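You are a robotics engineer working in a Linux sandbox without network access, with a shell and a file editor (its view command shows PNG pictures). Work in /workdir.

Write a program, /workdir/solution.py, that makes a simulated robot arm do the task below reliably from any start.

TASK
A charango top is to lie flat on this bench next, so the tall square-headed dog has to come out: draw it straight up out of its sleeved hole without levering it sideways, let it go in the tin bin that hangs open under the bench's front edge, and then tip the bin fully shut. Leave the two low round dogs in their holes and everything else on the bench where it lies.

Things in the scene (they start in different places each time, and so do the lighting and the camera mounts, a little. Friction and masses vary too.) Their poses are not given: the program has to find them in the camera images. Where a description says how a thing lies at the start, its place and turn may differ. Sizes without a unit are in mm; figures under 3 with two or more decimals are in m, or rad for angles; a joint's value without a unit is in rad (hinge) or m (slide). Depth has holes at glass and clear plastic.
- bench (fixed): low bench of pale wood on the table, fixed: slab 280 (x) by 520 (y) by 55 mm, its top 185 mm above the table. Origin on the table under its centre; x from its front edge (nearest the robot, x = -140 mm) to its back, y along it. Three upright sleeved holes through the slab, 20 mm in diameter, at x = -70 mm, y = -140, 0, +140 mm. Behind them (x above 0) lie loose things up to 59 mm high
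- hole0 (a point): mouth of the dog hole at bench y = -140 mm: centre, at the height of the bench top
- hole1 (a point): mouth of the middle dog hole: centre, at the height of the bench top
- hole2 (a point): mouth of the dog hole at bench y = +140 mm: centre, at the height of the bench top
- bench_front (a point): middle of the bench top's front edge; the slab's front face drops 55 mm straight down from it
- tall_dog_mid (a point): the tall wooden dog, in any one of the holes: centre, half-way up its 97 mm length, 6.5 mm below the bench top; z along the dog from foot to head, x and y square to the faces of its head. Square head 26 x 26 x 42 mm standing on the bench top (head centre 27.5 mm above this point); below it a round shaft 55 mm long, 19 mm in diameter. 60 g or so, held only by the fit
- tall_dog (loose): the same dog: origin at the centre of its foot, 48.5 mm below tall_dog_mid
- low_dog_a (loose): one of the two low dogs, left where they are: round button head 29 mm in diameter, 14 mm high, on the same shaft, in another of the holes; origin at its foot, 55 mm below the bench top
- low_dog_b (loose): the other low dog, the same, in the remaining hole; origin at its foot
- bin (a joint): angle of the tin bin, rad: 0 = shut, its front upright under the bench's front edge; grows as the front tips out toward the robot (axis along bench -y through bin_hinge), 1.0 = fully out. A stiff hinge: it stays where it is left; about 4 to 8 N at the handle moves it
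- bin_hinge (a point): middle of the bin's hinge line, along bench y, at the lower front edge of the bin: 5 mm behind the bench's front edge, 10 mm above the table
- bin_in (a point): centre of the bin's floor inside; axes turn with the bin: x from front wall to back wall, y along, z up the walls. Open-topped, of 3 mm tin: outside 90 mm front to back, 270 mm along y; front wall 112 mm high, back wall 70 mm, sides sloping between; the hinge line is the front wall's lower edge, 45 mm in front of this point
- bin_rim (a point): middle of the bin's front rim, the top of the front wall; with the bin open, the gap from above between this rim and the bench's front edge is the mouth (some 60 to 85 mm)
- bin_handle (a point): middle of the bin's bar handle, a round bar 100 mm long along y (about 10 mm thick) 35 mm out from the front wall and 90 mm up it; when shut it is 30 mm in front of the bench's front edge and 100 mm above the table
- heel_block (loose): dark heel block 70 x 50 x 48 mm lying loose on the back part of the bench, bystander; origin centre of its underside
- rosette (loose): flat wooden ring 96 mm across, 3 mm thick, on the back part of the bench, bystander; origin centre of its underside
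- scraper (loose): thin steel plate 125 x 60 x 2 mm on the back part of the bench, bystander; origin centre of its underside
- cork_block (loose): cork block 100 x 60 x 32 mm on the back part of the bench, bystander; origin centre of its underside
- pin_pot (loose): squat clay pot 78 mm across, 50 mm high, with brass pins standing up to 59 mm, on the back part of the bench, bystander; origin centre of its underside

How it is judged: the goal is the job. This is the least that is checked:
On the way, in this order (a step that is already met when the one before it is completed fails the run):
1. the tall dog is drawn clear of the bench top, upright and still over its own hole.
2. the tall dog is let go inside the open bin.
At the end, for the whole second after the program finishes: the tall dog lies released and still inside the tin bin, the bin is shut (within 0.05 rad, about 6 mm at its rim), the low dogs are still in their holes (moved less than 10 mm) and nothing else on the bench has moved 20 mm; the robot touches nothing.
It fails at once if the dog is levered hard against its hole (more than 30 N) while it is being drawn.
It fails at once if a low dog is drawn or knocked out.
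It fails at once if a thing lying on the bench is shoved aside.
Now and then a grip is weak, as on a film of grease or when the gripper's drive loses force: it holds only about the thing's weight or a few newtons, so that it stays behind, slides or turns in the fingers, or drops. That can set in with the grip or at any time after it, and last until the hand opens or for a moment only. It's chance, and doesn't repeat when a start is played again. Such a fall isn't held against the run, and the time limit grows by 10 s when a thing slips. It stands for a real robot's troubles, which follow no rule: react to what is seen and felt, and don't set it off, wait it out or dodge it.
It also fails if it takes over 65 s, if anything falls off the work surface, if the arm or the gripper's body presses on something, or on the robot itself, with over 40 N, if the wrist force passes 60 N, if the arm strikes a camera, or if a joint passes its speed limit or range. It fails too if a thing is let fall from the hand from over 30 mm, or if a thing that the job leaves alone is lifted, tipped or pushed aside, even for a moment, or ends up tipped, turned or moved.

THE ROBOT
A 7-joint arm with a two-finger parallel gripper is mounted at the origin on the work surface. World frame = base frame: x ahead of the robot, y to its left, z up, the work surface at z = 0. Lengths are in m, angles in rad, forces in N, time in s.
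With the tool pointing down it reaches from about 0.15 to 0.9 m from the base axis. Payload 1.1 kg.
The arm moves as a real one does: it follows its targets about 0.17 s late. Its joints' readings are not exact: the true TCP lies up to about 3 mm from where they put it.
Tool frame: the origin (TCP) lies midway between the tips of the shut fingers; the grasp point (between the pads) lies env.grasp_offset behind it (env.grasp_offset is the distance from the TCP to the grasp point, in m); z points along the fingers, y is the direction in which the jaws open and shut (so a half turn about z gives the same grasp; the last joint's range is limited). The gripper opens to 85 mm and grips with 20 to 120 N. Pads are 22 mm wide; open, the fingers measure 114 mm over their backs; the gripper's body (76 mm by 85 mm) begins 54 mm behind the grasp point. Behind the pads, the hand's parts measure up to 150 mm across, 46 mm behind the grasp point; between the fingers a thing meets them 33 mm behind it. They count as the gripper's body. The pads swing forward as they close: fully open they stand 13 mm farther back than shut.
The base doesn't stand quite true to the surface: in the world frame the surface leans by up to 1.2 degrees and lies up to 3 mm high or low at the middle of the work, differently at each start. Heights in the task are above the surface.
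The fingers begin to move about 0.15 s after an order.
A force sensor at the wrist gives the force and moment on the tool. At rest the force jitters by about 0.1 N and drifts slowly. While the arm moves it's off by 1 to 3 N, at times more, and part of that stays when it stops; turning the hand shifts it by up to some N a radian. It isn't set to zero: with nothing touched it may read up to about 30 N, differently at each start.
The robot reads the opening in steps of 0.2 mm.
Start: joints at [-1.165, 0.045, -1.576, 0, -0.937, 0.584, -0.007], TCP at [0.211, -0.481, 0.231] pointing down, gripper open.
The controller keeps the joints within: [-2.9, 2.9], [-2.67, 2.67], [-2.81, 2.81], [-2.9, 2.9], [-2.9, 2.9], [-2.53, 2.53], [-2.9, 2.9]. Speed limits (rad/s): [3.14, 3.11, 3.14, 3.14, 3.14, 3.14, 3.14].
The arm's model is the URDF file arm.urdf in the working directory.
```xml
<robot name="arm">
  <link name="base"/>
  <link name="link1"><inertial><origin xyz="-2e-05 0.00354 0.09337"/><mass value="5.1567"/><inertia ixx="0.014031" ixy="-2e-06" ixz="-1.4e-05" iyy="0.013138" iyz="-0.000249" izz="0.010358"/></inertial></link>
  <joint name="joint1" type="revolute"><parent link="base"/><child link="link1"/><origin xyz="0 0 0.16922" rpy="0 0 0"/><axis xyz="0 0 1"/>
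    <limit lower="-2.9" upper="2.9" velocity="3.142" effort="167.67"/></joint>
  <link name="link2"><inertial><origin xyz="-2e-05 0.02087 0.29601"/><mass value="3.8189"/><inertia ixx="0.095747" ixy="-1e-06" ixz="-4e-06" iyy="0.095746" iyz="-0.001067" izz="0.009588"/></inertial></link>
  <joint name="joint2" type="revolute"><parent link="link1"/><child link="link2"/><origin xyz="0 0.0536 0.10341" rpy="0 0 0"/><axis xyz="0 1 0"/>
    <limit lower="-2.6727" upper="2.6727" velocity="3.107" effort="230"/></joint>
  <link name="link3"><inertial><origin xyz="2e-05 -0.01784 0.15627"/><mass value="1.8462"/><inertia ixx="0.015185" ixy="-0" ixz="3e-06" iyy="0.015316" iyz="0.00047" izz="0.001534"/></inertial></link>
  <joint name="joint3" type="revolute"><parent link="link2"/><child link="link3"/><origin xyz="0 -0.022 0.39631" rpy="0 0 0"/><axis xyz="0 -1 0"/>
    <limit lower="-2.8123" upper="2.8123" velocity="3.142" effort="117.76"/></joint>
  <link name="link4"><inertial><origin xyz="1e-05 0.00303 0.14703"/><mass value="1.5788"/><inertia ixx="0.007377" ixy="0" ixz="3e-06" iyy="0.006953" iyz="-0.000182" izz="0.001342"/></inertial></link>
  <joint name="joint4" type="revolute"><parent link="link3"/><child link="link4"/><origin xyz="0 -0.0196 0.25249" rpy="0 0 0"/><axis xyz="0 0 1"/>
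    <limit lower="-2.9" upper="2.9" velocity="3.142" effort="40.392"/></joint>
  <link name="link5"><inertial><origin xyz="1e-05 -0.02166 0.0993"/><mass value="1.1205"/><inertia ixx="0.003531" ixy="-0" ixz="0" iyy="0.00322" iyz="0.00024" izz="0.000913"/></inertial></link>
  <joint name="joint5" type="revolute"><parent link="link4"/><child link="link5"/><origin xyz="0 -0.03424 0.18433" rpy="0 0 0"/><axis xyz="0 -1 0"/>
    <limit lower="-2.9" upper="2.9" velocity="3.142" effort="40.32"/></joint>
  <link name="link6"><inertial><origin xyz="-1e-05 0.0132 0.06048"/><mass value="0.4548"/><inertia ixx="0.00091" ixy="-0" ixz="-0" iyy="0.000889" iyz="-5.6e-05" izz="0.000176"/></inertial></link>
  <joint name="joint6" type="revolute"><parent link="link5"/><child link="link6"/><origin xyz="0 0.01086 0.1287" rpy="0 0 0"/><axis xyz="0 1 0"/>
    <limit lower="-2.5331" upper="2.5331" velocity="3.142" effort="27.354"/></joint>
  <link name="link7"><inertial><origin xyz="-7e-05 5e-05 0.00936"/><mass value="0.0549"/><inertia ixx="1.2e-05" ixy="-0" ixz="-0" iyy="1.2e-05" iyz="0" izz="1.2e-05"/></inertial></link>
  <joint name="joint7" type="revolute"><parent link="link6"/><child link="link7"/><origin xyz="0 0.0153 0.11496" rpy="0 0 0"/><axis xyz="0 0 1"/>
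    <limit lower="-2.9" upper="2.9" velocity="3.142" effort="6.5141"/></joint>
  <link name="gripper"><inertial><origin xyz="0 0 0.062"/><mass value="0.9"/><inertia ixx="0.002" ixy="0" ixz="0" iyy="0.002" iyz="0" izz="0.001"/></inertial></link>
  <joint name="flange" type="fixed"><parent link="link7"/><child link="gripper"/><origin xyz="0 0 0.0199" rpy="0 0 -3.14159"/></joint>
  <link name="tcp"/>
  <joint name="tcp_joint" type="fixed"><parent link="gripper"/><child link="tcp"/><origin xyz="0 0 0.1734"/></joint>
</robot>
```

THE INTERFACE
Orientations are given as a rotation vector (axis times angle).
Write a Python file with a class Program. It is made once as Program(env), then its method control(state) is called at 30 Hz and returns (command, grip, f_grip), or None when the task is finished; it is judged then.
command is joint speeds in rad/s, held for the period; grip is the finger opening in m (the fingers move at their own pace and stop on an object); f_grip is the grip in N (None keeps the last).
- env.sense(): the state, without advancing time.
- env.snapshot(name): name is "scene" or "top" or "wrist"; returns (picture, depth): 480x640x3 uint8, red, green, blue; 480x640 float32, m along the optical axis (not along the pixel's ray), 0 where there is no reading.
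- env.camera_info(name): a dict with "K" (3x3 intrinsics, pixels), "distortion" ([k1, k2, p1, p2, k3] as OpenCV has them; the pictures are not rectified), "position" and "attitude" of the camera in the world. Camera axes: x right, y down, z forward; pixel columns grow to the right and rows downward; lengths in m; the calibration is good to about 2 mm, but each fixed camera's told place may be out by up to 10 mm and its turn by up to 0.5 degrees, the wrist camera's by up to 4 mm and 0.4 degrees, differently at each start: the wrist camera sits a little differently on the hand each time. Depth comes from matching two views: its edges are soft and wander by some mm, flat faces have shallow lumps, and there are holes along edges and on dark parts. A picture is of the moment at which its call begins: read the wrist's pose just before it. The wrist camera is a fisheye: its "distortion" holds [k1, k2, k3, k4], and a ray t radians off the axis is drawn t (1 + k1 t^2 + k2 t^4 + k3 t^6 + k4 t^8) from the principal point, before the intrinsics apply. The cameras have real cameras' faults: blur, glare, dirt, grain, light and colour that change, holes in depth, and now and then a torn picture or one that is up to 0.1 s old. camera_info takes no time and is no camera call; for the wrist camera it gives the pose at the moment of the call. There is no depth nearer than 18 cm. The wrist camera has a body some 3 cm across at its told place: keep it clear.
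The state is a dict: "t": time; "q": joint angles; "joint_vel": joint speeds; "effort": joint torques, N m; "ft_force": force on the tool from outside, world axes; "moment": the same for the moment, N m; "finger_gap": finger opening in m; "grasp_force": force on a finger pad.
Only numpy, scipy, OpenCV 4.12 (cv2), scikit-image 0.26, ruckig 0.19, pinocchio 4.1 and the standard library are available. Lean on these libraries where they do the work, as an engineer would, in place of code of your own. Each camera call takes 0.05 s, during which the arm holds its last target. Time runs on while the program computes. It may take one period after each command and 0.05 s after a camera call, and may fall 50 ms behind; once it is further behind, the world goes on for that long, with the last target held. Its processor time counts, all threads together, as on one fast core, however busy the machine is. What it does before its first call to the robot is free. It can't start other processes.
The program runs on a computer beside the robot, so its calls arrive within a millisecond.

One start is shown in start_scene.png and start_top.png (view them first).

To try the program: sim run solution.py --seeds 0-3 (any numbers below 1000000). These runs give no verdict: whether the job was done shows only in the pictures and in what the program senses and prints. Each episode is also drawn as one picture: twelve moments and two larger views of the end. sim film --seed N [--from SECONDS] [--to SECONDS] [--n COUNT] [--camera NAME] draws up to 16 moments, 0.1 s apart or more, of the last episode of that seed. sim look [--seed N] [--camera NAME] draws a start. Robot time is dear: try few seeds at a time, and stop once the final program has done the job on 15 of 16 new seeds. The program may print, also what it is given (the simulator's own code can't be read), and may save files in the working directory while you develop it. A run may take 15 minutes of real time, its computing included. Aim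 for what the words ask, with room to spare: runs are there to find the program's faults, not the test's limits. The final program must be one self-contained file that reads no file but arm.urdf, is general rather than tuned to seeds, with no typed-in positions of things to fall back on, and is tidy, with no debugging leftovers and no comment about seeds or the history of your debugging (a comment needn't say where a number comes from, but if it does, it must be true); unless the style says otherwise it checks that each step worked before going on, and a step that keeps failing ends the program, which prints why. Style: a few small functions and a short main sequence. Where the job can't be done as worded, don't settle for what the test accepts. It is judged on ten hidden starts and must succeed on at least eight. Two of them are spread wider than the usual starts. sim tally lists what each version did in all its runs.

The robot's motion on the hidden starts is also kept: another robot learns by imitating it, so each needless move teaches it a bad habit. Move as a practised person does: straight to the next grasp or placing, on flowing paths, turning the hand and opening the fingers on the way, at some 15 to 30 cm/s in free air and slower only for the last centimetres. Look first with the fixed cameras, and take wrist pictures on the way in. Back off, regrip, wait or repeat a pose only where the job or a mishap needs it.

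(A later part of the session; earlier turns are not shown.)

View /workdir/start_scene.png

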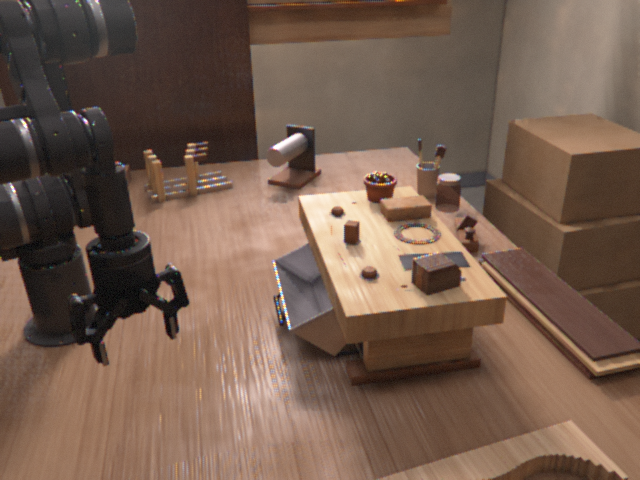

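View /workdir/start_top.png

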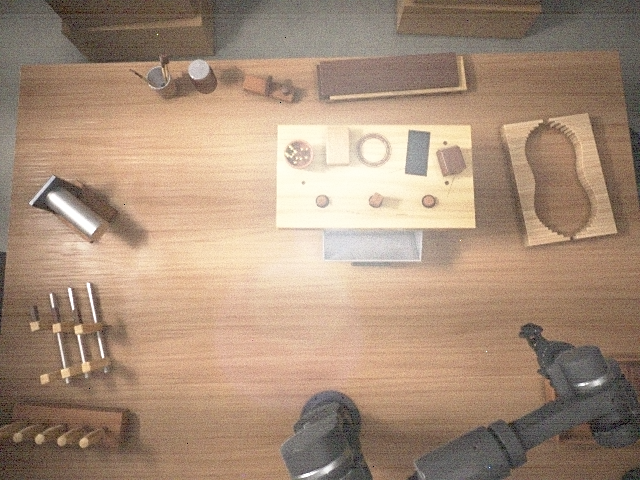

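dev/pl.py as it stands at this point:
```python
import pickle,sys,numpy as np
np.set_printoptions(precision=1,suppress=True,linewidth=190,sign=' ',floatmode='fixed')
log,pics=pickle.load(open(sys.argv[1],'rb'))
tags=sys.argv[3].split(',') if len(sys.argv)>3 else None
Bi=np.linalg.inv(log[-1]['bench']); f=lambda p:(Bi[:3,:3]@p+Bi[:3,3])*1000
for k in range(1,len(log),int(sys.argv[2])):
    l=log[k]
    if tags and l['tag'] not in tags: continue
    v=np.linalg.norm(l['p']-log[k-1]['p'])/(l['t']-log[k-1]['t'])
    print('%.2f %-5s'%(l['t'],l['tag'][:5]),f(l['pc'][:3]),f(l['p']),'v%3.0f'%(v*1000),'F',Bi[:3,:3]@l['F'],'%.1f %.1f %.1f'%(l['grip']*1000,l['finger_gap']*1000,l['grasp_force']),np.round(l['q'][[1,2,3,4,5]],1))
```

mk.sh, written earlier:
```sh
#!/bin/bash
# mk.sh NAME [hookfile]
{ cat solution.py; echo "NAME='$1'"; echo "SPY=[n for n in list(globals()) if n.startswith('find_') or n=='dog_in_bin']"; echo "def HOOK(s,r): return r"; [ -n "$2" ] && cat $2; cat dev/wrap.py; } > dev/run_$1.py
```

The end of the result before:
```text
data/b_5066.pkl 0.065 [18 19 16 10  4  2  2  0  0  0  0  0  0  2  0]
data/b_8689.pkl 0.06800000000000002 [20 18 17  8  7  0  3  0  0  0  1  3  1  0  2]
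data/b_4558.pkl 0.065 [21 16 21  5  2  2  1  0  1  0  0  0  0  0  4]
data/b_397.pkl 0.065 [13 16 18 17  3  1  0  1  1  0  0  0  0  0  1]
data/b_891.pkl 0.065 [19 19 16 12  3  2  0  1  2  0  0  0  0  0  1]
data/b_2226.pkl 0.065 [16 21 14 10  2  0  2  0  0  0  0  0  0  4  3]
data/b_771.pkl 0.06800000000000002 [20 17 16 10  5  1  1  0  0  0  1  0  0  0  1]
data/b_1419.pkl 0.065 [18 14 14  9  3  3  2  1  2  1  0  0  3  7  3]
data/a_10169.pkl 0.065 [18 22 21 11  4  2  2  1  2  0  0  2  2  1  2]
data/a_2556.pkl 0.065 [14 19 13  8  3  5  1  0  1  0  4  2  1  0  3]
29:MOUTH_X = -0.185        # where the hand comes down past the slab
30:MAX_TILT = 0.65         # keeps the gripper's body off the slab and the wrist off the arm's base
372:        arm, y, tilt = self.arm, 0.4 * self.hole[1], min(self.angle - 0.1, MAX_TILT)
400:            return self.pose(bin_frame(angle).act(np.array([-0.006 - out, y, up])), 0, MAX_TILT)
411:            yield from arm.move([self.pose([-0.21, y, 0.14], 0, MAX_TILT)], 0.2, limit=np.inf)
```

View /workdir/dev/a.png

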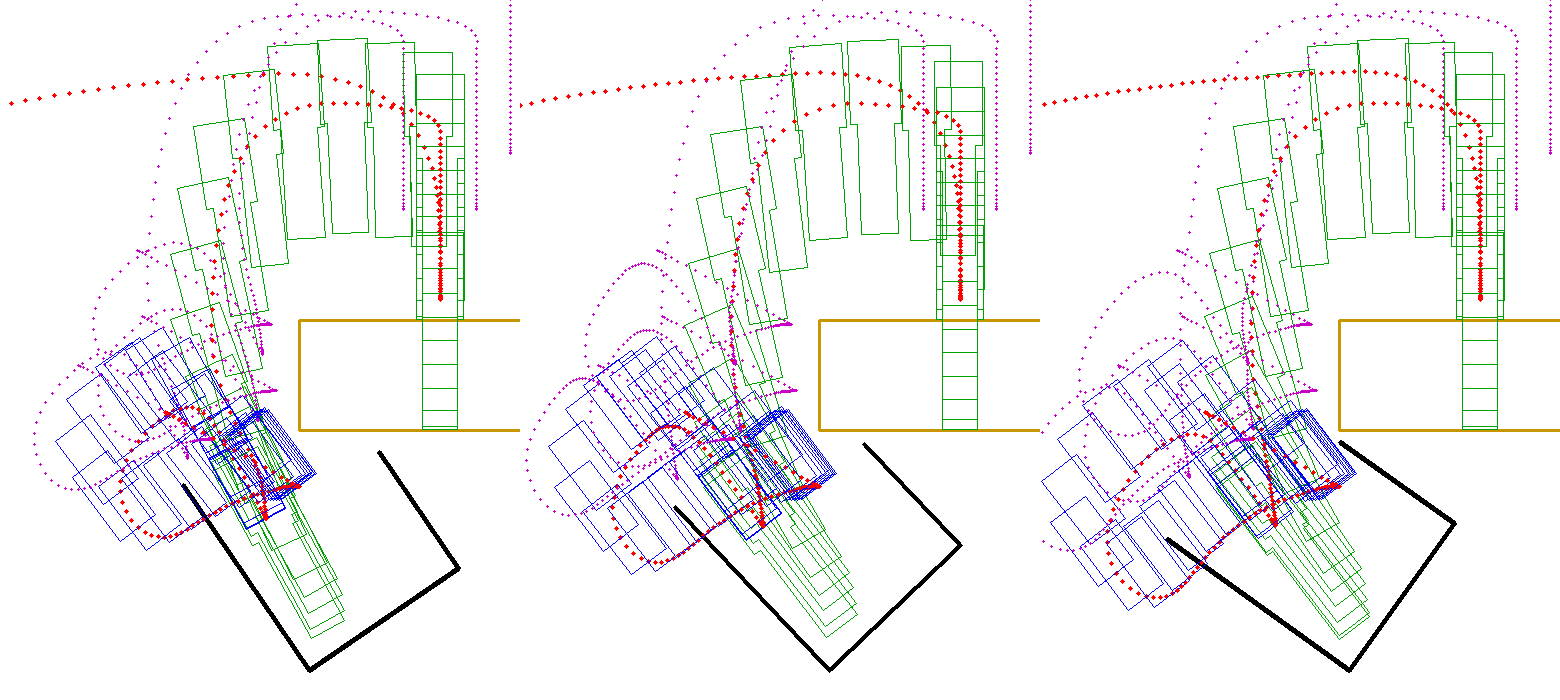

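```bash
cd /workdir; sed -i "s/n.startswith('find_') or/n in ('find_foot','find_bin_angle') or/" dev/mk.sh; dev/mk.sh c; sim run dev/run_c.py --seeds 10-17 | grep -v drawn
```

```text
seed 10: ran (12.96 s, 0.34 s of it while the program computed)
  peaks (forces smoothed over 0.04 s; joint_speed as a share of its limit): {'wrist_N': 26.36, 'joint_speed': 0.34}
  printed:
      find_bin_angle 0.7500000000000008
      find_foot 0.065
      dog_in_bin True
      find_bin_angle 0.030000000000000165
    The dog is in the bin and the bin is shut.
    data/c_6226.pkl
    sight_head 0.3 (2,2) | grip_head 2.1 (10,10) | draw 4.4 (4,14) | stow_dog 5.4 (2,2) | shut_bin 8.2 (23,19) | main 11.6 (3,4)
seed 11: ran (13.8 s, 0.32 s of it while the program computed)
  peaks (forces smoothed over 0.04 s; joint_speed as a share of its limit): {'wrist_N': 19.77, 'joint_speed': 0.4}
  printed:
      find_bin_angle 0.8500000000000009
      find_foot 0.065
      dog_in_bin True
      find_bin_angle 0.030000000000000165
    The dog is in the bin and the bin is shut.
    data/c_3680.pkl
    sight_head 0.2 (2,2) | grip_head 2.7 (12,8) | draw 5.0 (3,9) | stow_dog 6.0 (2,2) | shut_bin 8.8 (17,15) | main 12.4 (2,3)
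seed 12: ran (13.4 s, 0.35 s of it while the program computed)
  peaks (forces smoothed over 0.04 s; joint_speed as a share of its limit): {'wrist_N': 14.21, 'joint_speed': 0.5}
  printed:
      find_bin_angle 0.8700000000000009
      find_foot 0.065
      dog_in_bin True
      find_bin_angle 0.0700000000000002
    The dog is in the bin and the bin is shut.
    data/c_2132.pkl
    sight_head 0.3 (2,2) | grip_head 2.9 (2,1) | draw 5.0 (1,9) | stow_dog 6.0 (2,2) | shut_bin 8.7 (13,9) | main 12.1 (2,3)
seed 13: ran (13.45 s, 0.3 s of it while the program computed)
  peaks (forces smoothed over 0.04 s; joint_speed as a share of its limit): {'wrist_N': 17.89, 'joint_speed': 0.51}
  printed:
      find_bin_angle 0.6800000000000007
      find_foot 0.065
      dog_in_bin True
      find_bin_angle 0.0700000000000002
    The dog is in the bin and the bin is shut.
    data/c_3896.pkl
    sight_head 0.2 (3,1) | grip_head 2.9 (2,2) | draw 5.0 (4,8) | stow_dog 6.0 (3,2) | shut_bin 8.8 (15,12) | main 12.1 (2,3)
seed 14: ran (13.18 s, 0.18 s of it while the program computed)
  peaks (forces smoothed over 0.04 s; joint_speed as a share of its limit): {'wrist_N': 19.21, 'joint_speed': 0.43}
  printed:
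      find_bin_angle 0.8400000000000009
      find_foot 0.065
      dog_in_bin True
      find_bin_angle 0.030000000000000165
    The dog is in the bin and the bin is shut.
    data/c_1615.pkl
    sight_head 0.1 (2,2) | grip_head 2.4 (5,13) | draw 4.6 (5,18) | stow_dog 5.6 (2,2) | shut_bin 8.4 (17,13) | main 11.8 (3,3)
seed 15: ran (12.75 s, 0.1 s of it while the program computed)
  peaks (forces smoothed over 0.04 s; joint_speed as a share of its limit): {'wrist_N': 20.52, 'joint_speed': 0.33}
  printed:
      find_bin_angle 0.6700000000000007
      find_foot 0.065
      dog_in_bin True
      find_bin_angle 0.06000000000000019
    The dog is in the bin and the bin is shut.
    data/c_2730.pkl
    sight_head 0.0 (2,2) | grip_head 2.3 (14,13) | draw 4.5 (5,16) | stow_dog 5.5 (2,2) | shut_bin 8.3 (19,15) | main 11.4 (2,3)
seed 16: ran (12.77 s, 0.12 s of it while the program computed)
  peaks (forces smoothed over 0.04 s; joint_speed as a share of its limit): {'wrist_N': 20.65, 'joint_speed': 0.44}
  printed:
      find_bin_angle 0.8800000000000009
      find_foot 0.065
      dog_in_bin True
      find_bin_angle 0.05000000000000018
    The dog is in the bin and the bin is shut.
    data/c_3845.pkl
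    sight_head 0.1 (2,2) | grip_head 2.0 (2,2) | draw 4.0 (4,11) | stow_dog 5.0 (2,3) | shut_bin 7.7 (18,17) | main 11.4 (2,4)
seed 17: ran (12.67 s, 0.09 s of it while the program computed)
  peaks (forces smoothed over 0.04 s; joint_speed as a share of its limit): {'wrist_N': 17.57, 'joint_speed': 0.34}
  printed:
      find_bin_angle 0.7100000000000007
      find_foot 0.065
      dog_in_bin True
      find_bin_angle 0.05000000000000018
    The dog is in the bin and the bin is shut.
    data/c_2765.pkl
    sight_head 0.1 (2,2) | grip_head 2.6 (4,4) | draw 4.6 (4,9) | stow_dog 5.6 (2,2) | shut_bin 8.4 (14,13) | main 11.3 (3,3)
8 run
```

```bash
cd /workdir; python dev/pl.py data/c_2730.pkl 1 grip_head,draw | tail -62; for f in 2132 6226 2730; do python dev/pl.py data/c_$f.pkl 1 shut_bin | tail -48 | head -32|cut -c1-120; echo; done; ls -t pics | head -3
```

```text
3.47 grip_ [ -70.0 -140.0  195.4] [ -69.9 -140.3  201.7] v 78 F [ 0.0  0.0  0.0] 36.7 38.1 0.0 [ 0.1 -1.5  0.0 -0.9  0.6]
3.50 grip_ [ -70.0 -140.0  195.4] [ -70.1 -140.3  199.7] v 62 F [ 0.0  0.0  0.0] 36.1 38.1 0.0 [ 0.1 -1.5  0.0 -0.9  0.6]
3.53 grip_ [ -70.0 -140.0  195.4] [ -70.2 -140.2  198.2] v 43 F [ 0.0  0.0  0.0] 35.5 38.1 0.0 [ 0.1 -1.5  0.0 -0.9  0.6]
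3.57 grip_ [ -70.0 -140.0  195.4] [ -70.1 -140.2  197.3] v 27 F [ 0.0  0.0  0.0] 34.8 38.1 0.0 [ 0.1 -1.5  0.0 -0.9  0.6]
3.60 grip_ [ -70.0 -140.0  195.4] [ -70.0 -140.2  196.9] v 14 F [ 0.0  0.0  0.0] 34.2 37.7 0.0 [ 0.1 -1.5  0.0 -0.9  0.6]
3.63 grip_ [ -70.0 -140.0  195.4] [ -69.8 -140.1  196.7] v  9 F [ 0.0  0.0  0.0] 33.6 37.0 0.0 [ 0.1 -1.5  0.0 -0.9  0.6]
3.67 grip_ [ -70.0 -140.0  195.4] [ -69.6 -140.1  196.6] v  6 F [ 0.0  0.0  0.0] 32.9 36.4 0.0 [ 0.1 -1.5  0.0 -0.9  0.6]
3.70 grip_ [ -70.0 -140.0  195.4] [ -69.4 -140.0  196.7] v  5 F [ 0.0  0.0  0.0] 32.3 35.7 0.0 [ 0.1 -1.5  0.0 -0.9  0.6]
3.73 grip_ [ -70.0 -140.0  195.4] [ -69.4 -140.0  196.6] v  2 F [ 0.0  0.0  0.0] 31.7 35.1 0.0 [ 0.1 -1.5  0.0 -0.9  0.6]
3.77 grip_ [ -70.0 -140.0  195.4] [ -69.3 -140.0  196.6] v  2 F [ 0.0  0.0  0.0] 31.0 34.5 0.0 [ 0.1 -1.5  0.0 -0.9  0.6]
3.80 grip_ [ -70.0 -140.0  195.4] [ -69.3 -140.0  196.6] v  2 F [ 0.0  0.0  0.0] 30.4 33.8 0.0 [ 0.1 -1.5  0.0 -0.9  0.6]
3.83 grip_ [ -70.0 -140.0  195.4] [ -69.3 -139.9  196.5] v  2 F [ 0.0  0.0  0.0] 29.8 33.2 0.0 [ 0.1 -1.5  0.0 -0.9  0.6]
3.87 grip_ [ -70.0 -140.0  195.4] [ -69.4 -140.0  196.5] v  2 F [ 0.0  0.0  0.0] 29.1 32.5 0.0 [ 0.1 -1.5  0.0 -0.9  0.6]
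3.90 grip_ [ -70.0 -140.0  195.4] [ -69.4 -140.0  196.5] v  1 F [ 0.0  0.0  0.0] 28.5 31.9 0.0 [ 0.1 -1.5  0.0 -0.9  0.6]
3.93 grip_ [ -70.0 -140.0  195.4] [ -69.4 -139.9  196.4] v  1 F [ 0.1 -0.1  0.2] 27.9 31.2 0.1 [ 0.1 -1.5  0.0 -0.9  0.6]
3.97 grip_ [ -70.0 -140.0  195.4] [ -69.4 -140.0  196.4] v  1 F [ 0.2  0.1  0.0] 27.2 30.6 0.0 [ 0.1 -1.5  0.0 -0.9  0.6]
4.00 grip_ [ -70.0 -140.1  195.4] [ -69.4 -140.0  196.4] v  3 F [-0.3 -2.6  2.0] 26.6 30.0 1.2 [ 0.1 -1.5  0.0 -0.9  0.6]
4.03 grip_ [ -70.1 -140.3  195.4] [ -69.4 -140.1  196.5] v  3 F [-1.5 -6.4  6.8] 26.5 29.3 3.3 [ 0.1 -1.5  0.0 -0.9  0.6]
4.07 grip_ [ -70.1 -140.6  195.4] [ -69.4 -140.3  196.5] v  5 F [ -2.8 -10.0  10.9] 26.4 28.9 5.1 [ 0.1 -1.5  0.0 -0.9  0.6]
4.10 grip_ [ -70.3 -141.0  195.4] [ -69.4 -140.6  196.5] v  8 F [ -3.3 -10.6  10.3] 26.2 28.2 5.4 [ 0.1 -1.5  0.0 -0.9  0.6]
4.13 grip_ [ -70.4 -141.4  195.4] [ -69.4 -140.8  196.6] v  8 F [ -3.9 -11.5  11.6] 26.1 27.6 5.9 [ 0.1 -1.5  0.0 -0.9  0.6]
4.17 grip_ [ -70.6 -141.8  195.4] [ -69.4 -141.1  196.6] v  8 F [ -4.9 -12.6  13.4] 26.0 27.0 6.5 [ 0.1 -1.5  0.0 -0.9  0.6]
4.20 grip_ [ -70.7 -142.2  195.4] [ -69.3 -141.3  196.6] v  5 F [ -4.0 -11.0  12.3] 25.9 26.8 6.1 [ 0.1 -1.5  0.0 -0.9  0.6]
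4.23 grip_ [ -70.8 -142.6  195.4] [ -69.4 -141.3  196.6] v  1 F [ -4.8 -11.9  12.8] 25.7 26.5 6.4 [ 0.1 -1.5  0.0 -0.9  0.6]
4.27 grip_ [ -71.0 -142.9  195.4] [ -69.3 -141.4  196.6] v  2 F [ -5.3 -11.4  12.9] 25.6 26.5 6.1 [ 0.1 -1.5  0.0 -0.9  0.6]
4.30 grip_ [ -71.1 -143.2  195.4] [ -69.3 -141.5  196.5] v  4 F [-2.2 -7.9  7.3] 25.5 26.3 4.0 [ 0.1 -1.5  0.0 -0.9  0.6]
4.33 grip_ [ -71.1 -143.4  195.4] [ -69.5 -141.6  196.3] v  9 F [-0.5 -7.3  6.9] 25.4 26.1 3.6 [ 0.1 -1.5  0.0 -0.9  0.6]
4.37 grip_ [ -71.1 -143.7  195.4] [ -69.6 -141.8  196.0] v 10 F [ 0.4 -6.7  7.2] 25.2 25.9 3.8 [ 0.1 -1.5  0.0 -0.9  0.6]
4.40 grip_ [ -71.1 -143.8  195.4] [ -69.6 -141.9  195.9] v  5 F [-0.3 -3.8 10.6] 24.8 25.9 7.3 [ 0.1 -1.5  0.0 -0.9  0.6]
4.43 grip_ [ -71.1 -143.9  195.4] [ -69.6 -142.0  195.9] v  1 F [-0.8 -3.1 11.3] 24.2 25.9 10.8 [ 0.1 -1.5  0.0 -0.9  0.6]
4.47 grip_ [ -71.2 -144.0  195.4] [ -69.6 -142.0  196.0] v  1 F [-1.0 -2.8 11.9] 23.7 25.9 14.3 [ 0.1 -1.5  0.0 -0.9  0.6]
4.50 grip_ [ -71.2 -144.1  195.4] [ -69.6 -142.0  195.9] v  2 F [-1.2 -2.4 12.3] 23.0 25.7 17.8 [ 0.1 -1.5  0.0 -0.9  0.6]
4.53 draw  [ -71.3 -144.2  195.5] [ -69.6 -142.0  195.9] v  1 F [-1.4 -2.2 12.6] 0.0 25.7 18.9 [ 0.1 -1.5  0.0 -0.9  0.6]
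4.57 draw  [ -71.3 -144.3  196.0] [ -69.6 -142.0  196.0] v  1 F [-1.9 -2.1 14.0] 0.0 25.5 33.1 [ 0.1 -1.5  0.0 -0.9  0.6]
4.60 draw  [ -71.4 -144.4  197.4] [ -69.6 -142.0  196.0] v  1 F [-2.6 -2.0 16.4] 0.0 25.3 47.8 [ 0.1 -1.5  0.0 -0.9  0.6]
4.63 draw  [ -71.5 -144.4  199.7] [ -69.6 -142.0  196.0] v  1 F [-2.1 -1.5 14.0] 0.0 25.3 48.2 [ 0.1 -1.5  0.0 -0.9  0.6]
4.67 draw  [ -71.6 -144.5  202.6] [ -69.6 -142.0  196.0] v  1 F [-1.5 -1.3 11.4] 0.0 25.3 48.3 [ 0.1 -1.5  0.0 -0.9  0.6]
4.70 draw  [ -71.6 -144.5  205.6] [ -69.6 -142.0  196.1] v  1 F [-0.8 -1.1  8.3] 0.0 25.3 48.5 [ 0.1 -1.5  0.0 -0.9  0.6]
4.73 draw  [ -71.6 -144.6  208.6] [ -69.6 -142.0  196.1] v  1 F [ 0.2 -0.8  2.2] 0.0 25.3 48.8 [ 0.1 -1.5  0.0 -0.9  0.6]
4.77 draw  [ -71.6 -144.6  211.6] [ -69.6 -142.1  196.2] v  4 F [ 0.2 -0.5 -1.3] 0.0 25.3 49.0 [ 0.1 -1.5  0.0 -0.9  0.6]
4.80 draw  [ -71.6 -144.6  214.6] [ -69.8 -142.1  196.6] v 13 F [ 1.6 -0.0 -1.1] 0.0 25.3 49.0 [ 0.1 -1.5  0.0 -0.9  0.6]
4.83 draw  [ -71.4 -144.6  217.6] [ -70.4 -142.5  197.4] v 32 F [ 3.6 -1.9 -2.9] 0.0 25.3 49.1 [ 0.1 -1.5  0.0 -0.9  0.6]
4.87 draw  [ -71.3 -144.6  220.6] [ -70.4 -142.7  199.3] v 57 F [ 4.4  0.7 -2.8] 0.0 25.3 49.1 [ 0.1 -1.5  0.0 -0.9  0.6]
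4.90 draw  [ -71.1 -144.6  223.6] [ -70.4 -142.7  202.0] v 83 F [ 4.8  0.9 -2.2] 0.0 25.3 49.1 [ 0.1 -1.5  0.0 -0.9  0.6]
4.93 draw  [ -70.9 -144.5  226.6] [ -70.5 -142.6  205.5] v103 F [ 5.3  1.3 -2.4] 0.0 25.3 49.1 [ 0.1 -1.5  0.0 -0.9  0.6]
4.97 draw  [ -70.8 -144.5  229.6] [ -70.5 -142.7  209.2] v112 F [ 4.4  1.3 -2.1] 0.0 25.3 49.2 [ 0.1 -1.5  0.0 -0.9  0.6]
5.00 draw  [ -70.7 -144.4  232.6] [ -70.4 -142.9  213.0] v115 F [ 3.7  1.9 -1.3] 0.0 25.3 49.2 [ 0.1 -1.5  0.0 -0.9  0.6]
5.03 draw  [ -70.5 -144.4  235.6] [ -70.4 -143.0  216.7] v112 F [ 3.9  1.8 -0.9] 0.0 25.3 49.2 [ 0.1 -1.5  0.0 -0.9  0.6]
5.07 draw  [ -70.4 -144.3  238.6] [ -70.3 -143.1  220.4] v109 F [ 2.9  2.4 -1.0] 0.0 25.3 49.2 [ 0.1 -1.5  0.0 -0.9  0.6]
5.10 draw  [ -70.4 -144.2  241.6] [ -70.2 -143.1  223.9] v105 F [ 2.4  2.5 -1.0] 0.0 25.3 49.2 [ 0.1 -1.5  0.0 -0.9  0.6]
5.13 draw  [ -70.3 -144.1  244.6] [ -70.2 -143.2  227.2] v100 F [ 2.3  2.7 -1.5] 0.0 25.3 49.2 [ 0.1 -1.5  0.0 -0.9  0.6]
5.17 draw  [ -70.2 -144.0  247.6] [ -70.2 -143.2  230.4] v 95 F [ 3.1  2.9 -1.4] 0.0 25.3 49.2 [ 0.1 -1.5  0.0 -0.9  0.6]
5.20 draw  [ -70.1 -143.9  250.6] [ -70.2 -143.2  233.5] v 95 F [ 2.6  3.3 -1.8] 0.0 25.3 49.2 [ 0.1 -1.5  0.0 -0.9  0.6]
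5.23 draw  [ -70.0 -143.8  253.6] [ -70.2 -143.2  236.6] v 92 F [ 2.2  3.3 -1.6] 0.0 25.3 49.2 [ 0.1 -1.5  0.0 -0.9  0.6]
5.27 draw  [ -69.9 -143.7  256.6] [ -70.1 -143.2  239.7] v 93 F [ 2.4  2.9 -1.6] 0.0 25.3 49.2 [ 0.1 -1.5  0.0 -0.9  0.6]
5.30 draw  [ -69.8 -143.5  259.6] [ -70.2 -143.2  242.7] v 91 F [ 2.3  2.9 -1.5] 0.0 25.3 49.2 [ 0.1 -1.5  0.0 -0.9  0.6]
5.33 draw  [ -69.8 -143.5  262.6] [ -70.2 -143.2  245.8] v 92 F [ 2.1  2.3 -1.3] 0.0 25.3 49.2 [ 0.1 -1.5  0.0 -0.9  0.6]
5.37 draw  [ -69.7 -143.5  265.6] [ -70.4 -143.4  248.8] v 91 F [ 1.0 -0.5 -0.2] 0.0 25.3 49.4 [ 0.1 -1.5  0.0 -0.9  0.6]
5.40 draw  [ -69.7 -143.5  268.6] [ -71.0 -143.5  251.7] v 90 F [ 0.5 -0.4 -0.0] 0.0 25.3 49.4 [ 0.1 -1.5  0.0 -0.9  0.7]
5.43 draw  [ -69.7 -143.5  271.6] [ -71.1 -143.5  254.7] v 89 F [ 0.0 -0.3 -0.5] 0.0 25.3 49.4 [ 0.1 -1.5  0.0 -0.9  0.7]
5.47 draw  [ -69.7 -143.5  274.6] [ -70.9 -143.5  257.7] v 90 F [ 0.0 -0.1 -0.4] 0.0 25.3 49.4 [ 0.1 -1.5  0.0 -0.9  0.7]
5.50 draw  [ -69.7 -143.5  277.6] [ -70.5 -143.4  260.8] v 93 F [ 0.3 -0.0 -0.6] 0.0 25.3 49.4 [ 0.1 -1.4  0.0 -0.9  0.7]
10.45 shut_ [-174.7   85.0   92.9] [-192.6   84.3   79.7] v106 F [-1.2  0.6 -5.4] 0.0 0.0 2.2 [-0.1 -2.2 -0.8 -0.7  0.0]
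10.48 shut_ [-171.6   85.0   94.3] [-189.8   84.4   82.1] v111 F [-1.2  0.6 -4.8] 0.0 0.0 2.1 [-0.1 -2.2 -0.8 -0.7  0.0]
10.52 shut_ [-168.5   85.0   95.6] [-187.0   84.5   84.6] v114 F [-1.7  0.5 -4.5] 0.0 0.0 2.0 [-0.1 -2.2 -0.8 -0.7  0.0]
10.55 shut_ [-165.4   85.0   96.7] [-184.0   84.6   87.1] v116 F [-1.2  0.1 -3.5] 0.0 0.0 1.9 [-0.0 -2.2 -0.8 -0.7  0.0]
10.58 shut_ [-162.2   85.0   97.7] [-181.0   84.8   89.3] v113 F [-1.1  0.1 -4.2] 0.0 0.0 1.8 [-0.0 -2.2 -0.8 -0.7  0.0]
10.62 shut_ [-159.0   85.0   98.6] [-177.9   84.9   91.3] v110 F [-1.8  0.2 -3.7] 0.0 0.0 1.7 [-0.0 -2.2 -0.8 -0.7  0.0]
10.65 shut_ [-155.8   85.0   99.4] [-174.7   85.0   93.1] v108 F [-2.1  0.3 -3.4] 0.0 0.0 1.7 [-0.0 -2.2 -0.8 -0.7  0.0]
10.68 shut_ [-152.7   85.0  100.2] [-171.5   85.1   94.6] v108 F [-1.5  0.1 -2.6] 0.0 0.0 1.6 [-0.0 -2.2 -0.8 -0.7  0.0]
10.72 shut_ [-150.2   85.0  100.7] [-168.2   85.2   96.0] v106 F [-2.0 -0.3 -2.4] 0.0 0.0 1.6 [-0.0 -2.2 -0.8 -0.7  0.0]
10.75 shut_ [-148.6   85.0  101.1] [-164.9   85.3   97.2] v107 F [-1.6 -0.6 -2.6] 0.0 0.0 1.5 [-0.0 -2.2 -0.8 -0.7  0.0]
10.78 shut_ [-147.8   85.0  101.3] [-161.6   85.3   98.3] v104 F [-1.3  0.0 -2.6] 0.0 0.0 1.4 [-0.0 -2.2 -0.8 -0.7 -0.0]
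10.82 shut_ [-147.4   85.0  101.4] [-158.4   85.4   99.2] v100 F [-0.8  0.1 -2.0] 0.0 0.0 1.4 [-0.0 -2.1 -0.8 -0.7 -0.0]
10.85 shut_ [-147.1   85.0  101.4] [-155.5   85.5  100.0] v 91 F [ 0.0  0.0  0.0] 0.0 0.0 1.3 [-0.0 -2.1 -0.8 -0.7 -0.0]
10.88 shut_ [-146.8   85.0  101.4] [-152.9   85.5  100.7] v 79 F [-0.4  0.3  0.3] 0.0 0.0 1.2 [-0.0 -2.1 -0.8 -0.7 -0.0]
10.92 shut_ [-146.4   85.0  101.5] [-150.9   85.4  101.2] v 63 F [-0.2  0.2  0.6] 0.0 0.0 1.1 [-0.0 -2.1 -0.8 -0.7 -0.0]
10.95 shut_ [-146.1   85.0  101.5] [-149.4   85.5  101.5] v 46 F [ 0.1  0.9  1.0] 0.0 0.0 1.0 [-0.0 -2.1 -0.8 -0.7 -0.0]
10.98 shut_ [-145.8   85.0  101.5] [-148.4   85.5  101.8] v 33 F [ 0.3  0.6  1.4] 0.0 0.0 1.0 [-0.0 -2.1 -0.8 -0.7 -0.0]
11.02 shut_ [-145.4   85.0  101.5] [-147.6   85.5  101.9] v 22 F [ 0.2  0.6  1.0] 0.0 0.0 1.0 [-0.0 -2.1 -0.8 -0.7 -0.0]
11.05 shut_ [-145.1   85.0  101.5] [-147.1   85.5  101.9] v 16 F [ 0.1  0.7  0.9] 0.0 0.0 1.0 [-0.0 -2.1 -0.8 -0.7 -0.0]
11.08 shut_ [-144.8   85.0  101.5] [-146.7   85.5  101.9] v 12 F [-0.0  0.7  0.9] 0.0 0.0 1.0 [-0.0 -2.1 -0.8 -0.7 -0.0]
11.12 shut_ [-144.4   85.0  101.6] [-146.3   85.4  101.9] v 11 F [ 0.1  0.8  1.0] 0.0 0.0 1.0 [-0.0 -2.1 -0.8 -0.7 -0.0]
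11.15 shut_ [-144.1   85.0  101.6] [-146.0   85.5  102.0] v 10 F [-0.3  0.7  0.6] 0.0 0.0 1.0 [-0.0 -2.1 -0.8 -0.7 -0.0]
11.18 shut_ [-143.8   85.0  101.6] [-145.7   85.4  102.0] v 10 F [-0.2  0.3  0.7] 0.0 0.0 1.0 [-0.0 -2.1 -0.8 -0.7 -0.0]
11.22 shut_ [-143.4   85.0  101.6] [-145.3   85.4  102.0] v 10 F [-0.1  0.5  0.8] 0.0 0.0 1.0 [-0.0 -2.1 -0.8 -0.7 -0.0]
11.25 shut_ [-145.2   85.4  102.0] [-145.2   85.4  102.0] v  6 F [-7.2  0.7  4.4] 0.0 -0.0 4.5 [-0.0 -2.1 -0.8 -0.7 -0.0
11.28 shut_ [-145.7   85.4  102.3] [-145.1   85.4  101.9] v  3 F [-11.5   0.1   8.7] 0.0 0.0 6.6 [-0.0 -2.1 -0.8 -0.7 -0
11.32 shut_ [-146.9   85.4  103.0] [-145.1   85.5  101.9] v  1 F [-13.3   0.1   9.3] 0.0 0.0 7.5 [-0.0 -2.1 -0.8 -0.7 -0
11.35 shut_ [-149.0   85.4  104.2] [-145.1   85.4  101.9] v  2 F [-11.2   0.6   8.5] 0.0 -0.0 6.4 [-0.0 -2.1 -0.8 -0.7 -
11.38 shut_ [-152.1   85.4  106.1] [-145.1   85.4  101.9] v  1 F [-10.9   1.1   8.4] 0.0 -0.0 6.2 [-0.0 -2.1 -0.8 -0.7 -
11.42 shut_ [-156.2   85.3  108.4] [-145.1   85.4  101.9] v  2 F [-9.0  1.4  7.7] 0.0 -0.0 5.4 [-0.0 -2.1 -0.8 -0.7 -0.0
11.45 shut_ [-161.2   85.3  111.4] [-145.4   85.4  102.1] v  9 F [ 0.1  1.2  0.9] 0.0 0.0 0.8 [-0.0 -2.1 -0.8 -0.7 -0.0]
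11.48 shut_ [-166.7   85.3  114.6] [-145.8   85.4  103.0] v 31 F [ 1.9  0.0  2.5] 0.0 0.0 0.0 [-0.0 -2.1 -0.8 -0.7 -0.0]

10.01 shut_ [-146.6  -85.0  101.4] [-151.5  -85.0  101.0] v 70 F [ 0.1  0.3  0.3] 0.0 0.0 1.2 [-0.2 -2.3  0.4 -0.7 -0.2]
10.04 shut_ [-146.3  -85.0  101.5] [-149.9  -85.0  101.3] v 50 F [ 0.5  0.1  0.2] 0.0 0.0 1.2 [-0.2 -2.3  0.4 -0.7 -0.2]
10.07 shut_ [-145.9  -85.0  101.5] [-148.7  -85.0  101.6] v 36 F [ 0.6 -0.4  0.7] 0.0 0.0 1.1 [-0.2 -2.3  0.4 -0.7 -0.2]
10.11 shut_ [-145.6  -85.0  101.5] [-147.9  -85.0  101.7] v 23 F [ 0.4 -0.6  0.9] 0.0 0.0 1.1 [-0.2 -2.3  0.4 -0.7 -0.2]
10.14 shut_ [-145.3  -85.0  101.5] [-147.4  -85.0  101.7] v 16 F [ 0.5 -0.5  1.0] 0.0 0.0 1.1 [-0.2 -2.3  0.4 -0.7 -0.2]
10.18 shut_ [-144.9  -85.0  101.5] [-147.0  -85.0  101.8] v 12 F [ 0.6 -0.4  0.8] 0.0 0.0 1.1 [-0.2 -2.3  0.4 -0.7 -0.2]
10.21 shut_ [-144.6  -85.0  101.6] [-146.6  -85.0  101.8] v 11 F [ 0.5 -0.3  0.8] 0.0 0.0 1.1 [-0.2 -2.3  0.4 -0.7 -0.2]
10.24 shut_ [-144.3  -85.0  101.6] [-146.4  -85.0  101.8] v  8 F [ 0.6 -0.7  0.8] 0.0 0.0 1.1 [-0.2 -2.3  0.4 -0.7 -0.2]
10.28 shut_ [-143.9  -85.0  101.6] [-146.1  -84.9  101.8] v  9 F [ 0.5 -0.4  1.0] 0.0 0.0 1.1 [-0.2 -2.3  0.4 -0.7 -0.2]
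10.31 shut_ [-143.6  -85.0  101.6] [-145.8  -84.9  101.8] v  9 F [ 0.5 -0.5  0.7] 0.0 0.0 1.1 [-0.2 -2.3  0.4 -0.7 -0.2]
10.34 shut_ [-143.3  -85.0  101.6] [-145.5  -84.9  101.9] v  9 F [ 0.6 -0.4  0.8] 0.0 0.0 1.1 [-0.2 -2.3  0.4 -0.7 -0.2]
10.38 shut_ [-142.9  -85.0  101.6] [-145.1  -84.9  101.9] v 10 F [ 0.8 -0.6  0.8] 0.0 0.0 1.1 [-0.2 -2.3  0.4 -0.7 -0.2]
10.41 shut_ [-142.6  -85.0  101.6] [-144.8  -84.9  101.9] v 10 F [ 0.8 -0.6  0.8] 0.0 0.0 1.1 [-0.2 -2.3  0.4 -0.7 -0.2]
10.44 shut_ [-142.3  -85.0  101.7] [-144.5  -84.9  101.9] v 10 F [ 0.6 -1.0  0.8] 0.0 0.0 1.1 [-0.2 -2.3  0.4 -0.7 -0.2]
10.47 shut_ [-141.9  -85.0  101.7] [-144.1  -84.9  101.9] v 10 F [ 0.6 -0.9  0.7] 0.0 0.0 1.1 [-0.2 -2.3  0.4 -0.7 -0.2]
10.51 shut_ [-141.6  -85.0  101.7] [-143.8  -84.9  101.9] v 11 F [ 0.5 -0.9  0.7] 0.0 0.0 1.1 [-0.2 -2.3  0.4 -0.7 -0.2]
10.54 shut_ [-141.3  -85.0  101.7] [-143.4  -84.9  102.0] v 12 F [ 0.6 -0.7  0.6] 0.0 0.0 1.1 [-0.2 -2.3  0.4 -0.7 -0.2]
10.57 shut_ [-140.9  -85.0  101.7] [-143.0  -84.9  101.9] v 11 F [ 0.6 -0.6  0.7] 0.0 0.0 1.0 [-0.2 -2.3  0.4 -0.7 -0.2]
10.61 shut_ [-140.6  -85.0  101.7] [-142.6  -84.9  102.0] v 11 F [ 0.6 -0.6  0.7] 0.0 0.0 1.0 [-0.2 -2.3  0.4 -0.7 -0.2]
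10.64 shut_ [-140.3  -85.0  101.7] [-142.3  -84.9  102.0] v 11 F [ 0.5 -0.4  0.8] 0.0 0.0 1.0 [-0.2 -2.3  0.4 -0.7 -0.2]
10.68 shut_ [-139.9  -85.0  101.7] [-141.9  -84.9  102.0] v 11 F [ 0.3 -0.5  0.9] 0.0 0.0 1.0 [-0.2 -2.3  0.4 -0.7 -0.2]
10.71 shut_ [-139.6  -85.0  101.7] [-141.5  -84.9  102.1] v 12 F [ 0.5 -0.5  1.1] 0.0 0.0 1.0 [-0.2 -2.3  0.4 -0.7 -0.2]
10.74 shut_ [-139.3  -85.0  101.7] [-141.1  -84.9  102.1] v 12 F [ 0.7 -0.2  1.4] 0.0 0.0 1.0 [-0.2 -2.3  0.4 -0.7 -0.2]
10.78 shut_ [-138.9  -85.0  101.8] [-140.9  -84.9  102.0] v  8 F [-4.9 -0.8  4.3] 0.0 0.0 3.6 [-0.2 -2.3  0.4 -0.7 -0.2]
10.81 shut_ [-140.8  -84.9  101.9] [-140.8  -84.9  101.9] v  6 F [-11.8  -0.1  11.1] 0.0 0.0 7.4 [-0.2 -2.3  0.4 -0.7 -0
10.84 shut_ [-141.3  -84.9  102.2] [-140.6  -85.0  101.9] v  5 F [-19.6   0.6  15.6] 0.0 0.0 11.1 [-0.2 -2.3  0.4 -0.7 -
10.88 shut_ [-142.5  -84.9  102.9] [-140.6  -84.9  101.8] v  1 F [-22.8   0.4  18.8] 0.0 0.0 12.7 [-0.2 -2.2  0.4 -0.7 -
10.91 shut_ [-144.7  -84.9  104.1] [-140.6  -85.0  101.8] v  2 F [-20.3   0.6  17.6] 0.0 0.0 11.4 [-0.2 -2.2  0.4 -0.7 -
10.94 shut_ [-147.8  -84.9  105.8] [-140.6  -84.9  101.9] v  1 F [-19.3   0.2  17.6] 0.0 0.0 10.9 [-0.2 -2.2  0.4 -0.7 -
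10.97 shut_ [-152.0  -84.9  108.1] [-140.7  -84.9  101.8] v  3 F [-15.7  -1.0  14.6] 0.0 0.0 9.2 [-0.2 -2.2  0.4 -0.7 -0
11.01 shut_ [-157.0  -84.9  110.9] [-140.9  -84.8  102.2] v 12 F [-3.4 -2.8 -1.6] 0.0 0.0 3.1 [-0.2 -2.2  0.4 -0.7 -0.2]
11.04 shut_ [-162.7  -84.9  114.0] [-141.0  -84.9  103.5] v 38 F [ 1.3 -0.6  0.8] 0.0 0.0 0.6 [-0.2 -2.3  0.4 -0.7 -0.2]

9.80 shut_ [-154.8  -85.0   99.8] [-174.3  -85.6   93.0] v101 F [-1.5 -0.5 -3.5] 0.0 0.0 1.7 [-0.3 -2.4 -0.7 -0.8 -0.2]
9.83 shut_ [-151.9  -85.0  100.4] [-171.3  -85.5   94.4] v101 F [-1.9 -0.5 -3.2] 0.0 0.0 1.6 [-0.3 -2.4 -0.6 -0.8 -0.2]
9.87 shut_ [-149.6  -85.0  100.9] [-168.2  -85.5   95.6] v101 F [-2.3  0.3 -2.8] 0.0 0.0 1.6 [-0.3 -2.4 -0.6 -0.8 -0.2]
9.90 shut_ [-148.3  -85.0  101.2] [-164.9  -85.4   96.8] v103 F [-2.0 -0.5 -2.9] 0.0 0.0 1.5 [-0.3 -2.4 -0.6 -0.8 -0.2]
9.93 shut_ [-147.6  -85.0  101.3] [-161.7  -85.4   97.9] v103 F [-2.4 -0.4 -2.1] 0.0 0.0 1.5 [-0.3 -2.4 -0.6 -0.8 -0.2]
9.97 shut_ [-147.4  -85.0  101.4] [-158.4  -85.3   99.0] v103 F [ 0.0  0.0  0.0] 0.0 0.0 1.4 [-0.3 -2.4 -0.6 -0.8 -0.2]
10.00 shut_ [-147.2  -85.0  101.4] [-155.4  -85.2   99.9] v 94 F [ 0.3  0.4  0.1] 0.0 0.0 1.3 [-0.3 -2.3 -0.6 -0.8 -0.2]
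10.03 shut_ [-146.8  -85.0  101.4] [-152.9  -85.0  100.6] v 79 F [ 0.6 -0.1  0.6] 0.0 0.0 1.2 [-0.3 -2.3 -0.6 -0.8 -0.2]
10.07 shut_ [-146.5  -85.0  101.4] [-150.9  -84.9  101.2] v 63 F [ 0.7  0.2  0.8] 0.0 0.0 1.1 [-0.3 -2.3 -0.6 -0.8 -0.2]
10.10 shut_ [-146.2  -85.0  101.5] [-149.4  -84.9  101.5] v 44 F [-0.1 -0.4  1.3] 0.0 0.0 1.1 [-0.3 -2.3 -0.6 -0.8 -0.2]
10.13 shut_ [-145.8  -85.0  101.5] [-148.4  -84.9  101.7] v 32 F [-0.1 -0.3  1.0] 0.0 0.0 1.0 [-0.3 -2.3 -0.6 -0.8 -0.2]
10.17 shut_ [-145.5  -85.0  101.5] [-147.7  -84.9  101.8] v 21 F [-0.3 -0.6  0.7] 0.0 0.0 1.0 [-0.3 -2.3 -0.6 -0.8 -0.2]
10.20 shut_ [-145.2  -85.0  101.5] [-147.2  -84.9  101.9] v 16 F [-0.3  0.0  0.7] 0.0 0.0 1.0 [-0.3 -2.3 -0.6 -0.8 -0.2]
10.23 shut_ [-144.8  -85.0  101.5] [-146.8  -84.8  102.0] v 12 F [-0.5 -0.5  1.0] 0.0 0.0 1.0 [-0.3 -2.3 -0.6 -0.8 -0.2]
10.27 shut_ [-144.5  -85.0  101.6] [-146.4  -84.8  102.1] v 12 F [-0.5 -0.4  1.0] 0.0 0.0 1.0 [-0.3 -2.3 -0.6 -0.8 -0.2]
10.30 shut_ [-144.2  -85.0  101.6] [-146.0  -84.9  102.1] v 10 F [-0.6 -0.4  0.9] 0.0 0.0 1.0 [-0.3 -2.3 -0.6 -0.8 -0.2]
10.33 shut_ [-143.8  -85.0  101.6] [-145.6  -84.8  102.2] v 12 F [-0.4 -0.6  0.7] 0.0 0.0 1.0 [-0.3 -2.3 -0.6 -0.8 -0.2]
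10.37 shut_ [-143.5  -85.0  101.6] [-145.3  -84.8  102.2] v 10 F [-0.4 -0.4  0.8] 0.0 0.0 1.0 [-0.3 -2.3 -0.6 -0.8 -0.2]
10.40 shut_ [-143.2  -85.0  101.6] [-144.9  -84.8  102.3] v 12 F [-0.7 -0.2  0.7] 0.0 0.0 1.0 [-0.3 -2.3 -0.6 -0.8 -0.2]
10.43 shut_ [-142.8  -85.0  101.6] [-144.6  -84.8  102.3] v 10 F [-0.4 -0.1  0.7] 0.0 0.0 1.0 [-0.3 -2.3 -0.6 -0.8 -0.2]
10.47 shut_ [-142.5  -85.0  101.7] [-144.2  -84.8  102.3] v 12 F [-0.2 -0.1  0.8] 0.0 0.0 1.0 [-0.3 -2.3 -0.6 -0.8 -0.2]
10.50 shut_ [-142.2  -85.0  101.7] [-143.9  -84.8  102.3] v 10 F [-0.4  0.1  0.9] 0.0 0.0 1.0 [-0.3 -2.3 -0.6 -0.8 -0.2]
10.53 shut_ [-141.8  -85.0  101.7] [-143.5  -84.8  102.4] v 11 F [-0.5  0.2  0.8] 0.0 0.0 1.0 [-0.3 -2.3 -0.6 -0.8 -0.2]
10.57 shut_ [-141.5  -85.0  101.7] [-143.2  -84.8  102.4] v 10 F [-2.2  0.8  1.1] 0.0 0.0 2.1 [-0.3 -2.3 -0.6 -0.8 -0.2]
10.60 shut_ [-143.1  -84.8  102.3] [-143.1  -84.8  102.2] v  6 F [-9.4  1.4  7.2] 0.0 -0.0 5.5 [-0.3 -2.3 -0.6 -0.8 -0.2
10.63 shut_ [-143.6  -84.8  102.5] [-143.0  -84.8  102.2] v  4 F [-15.9   0.4  12.3] 0.0 0.0 8.7 [-0.3 -2.3 -0.6 -0.8 -0
10.67 shut_ [-144.8  -84.8  103.2] [-142.9  -84.8  102.2] v  2 F [-19.0   0.4  14.4] 0.0 0.0 10.3 [-0.3 -2.3 -0.6 -0.8 -
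10.70 shut_ [-147.0  -84.9  104.4] [-143.0  -84.8  102.2] v  2 F [-16.1   0.4  12.5] 0.0 0.0 8.9 [-0.3 -2.3 -0.6 -0.8 -0
10.73 shut_ [-150.1  -84.9  106.2] [-143.0  -84.8  102.2] v  2 F [-14.9   1.4  12.3] 0.0 -0.0 8.3 [-0.3 -2.3 -0.6 -0.8 -
10.77 shut_ [-154.2  -84.9  108.5] [-143.0  -84.9  102.2] v  2 F [-11.9   2.0  10.1] 0.0 -0.0 6.9 [-0.3 -2.3 -0.6 -0.8 -
10.80 shut_ [-159.3  -84.9  111.4] [-143.3  -84.8  102.5] v 12 F [-0.5  0.9 -0.3] 0.0 0.0 0.9 [-0.3 -2.3 -0.6 -0.8 -0.2]
10.83 shut_ [-164.9  -84.9  114.5] [-143.6  -84.6  103.8] v 40 F [ 2.6  0.4  2.5] 0.0 0.0 0.0 [-0.3 -2.3 -0.6 -0.8 -0.2]

film_30_17.png
film_30_16.png
film_30_15.png
```

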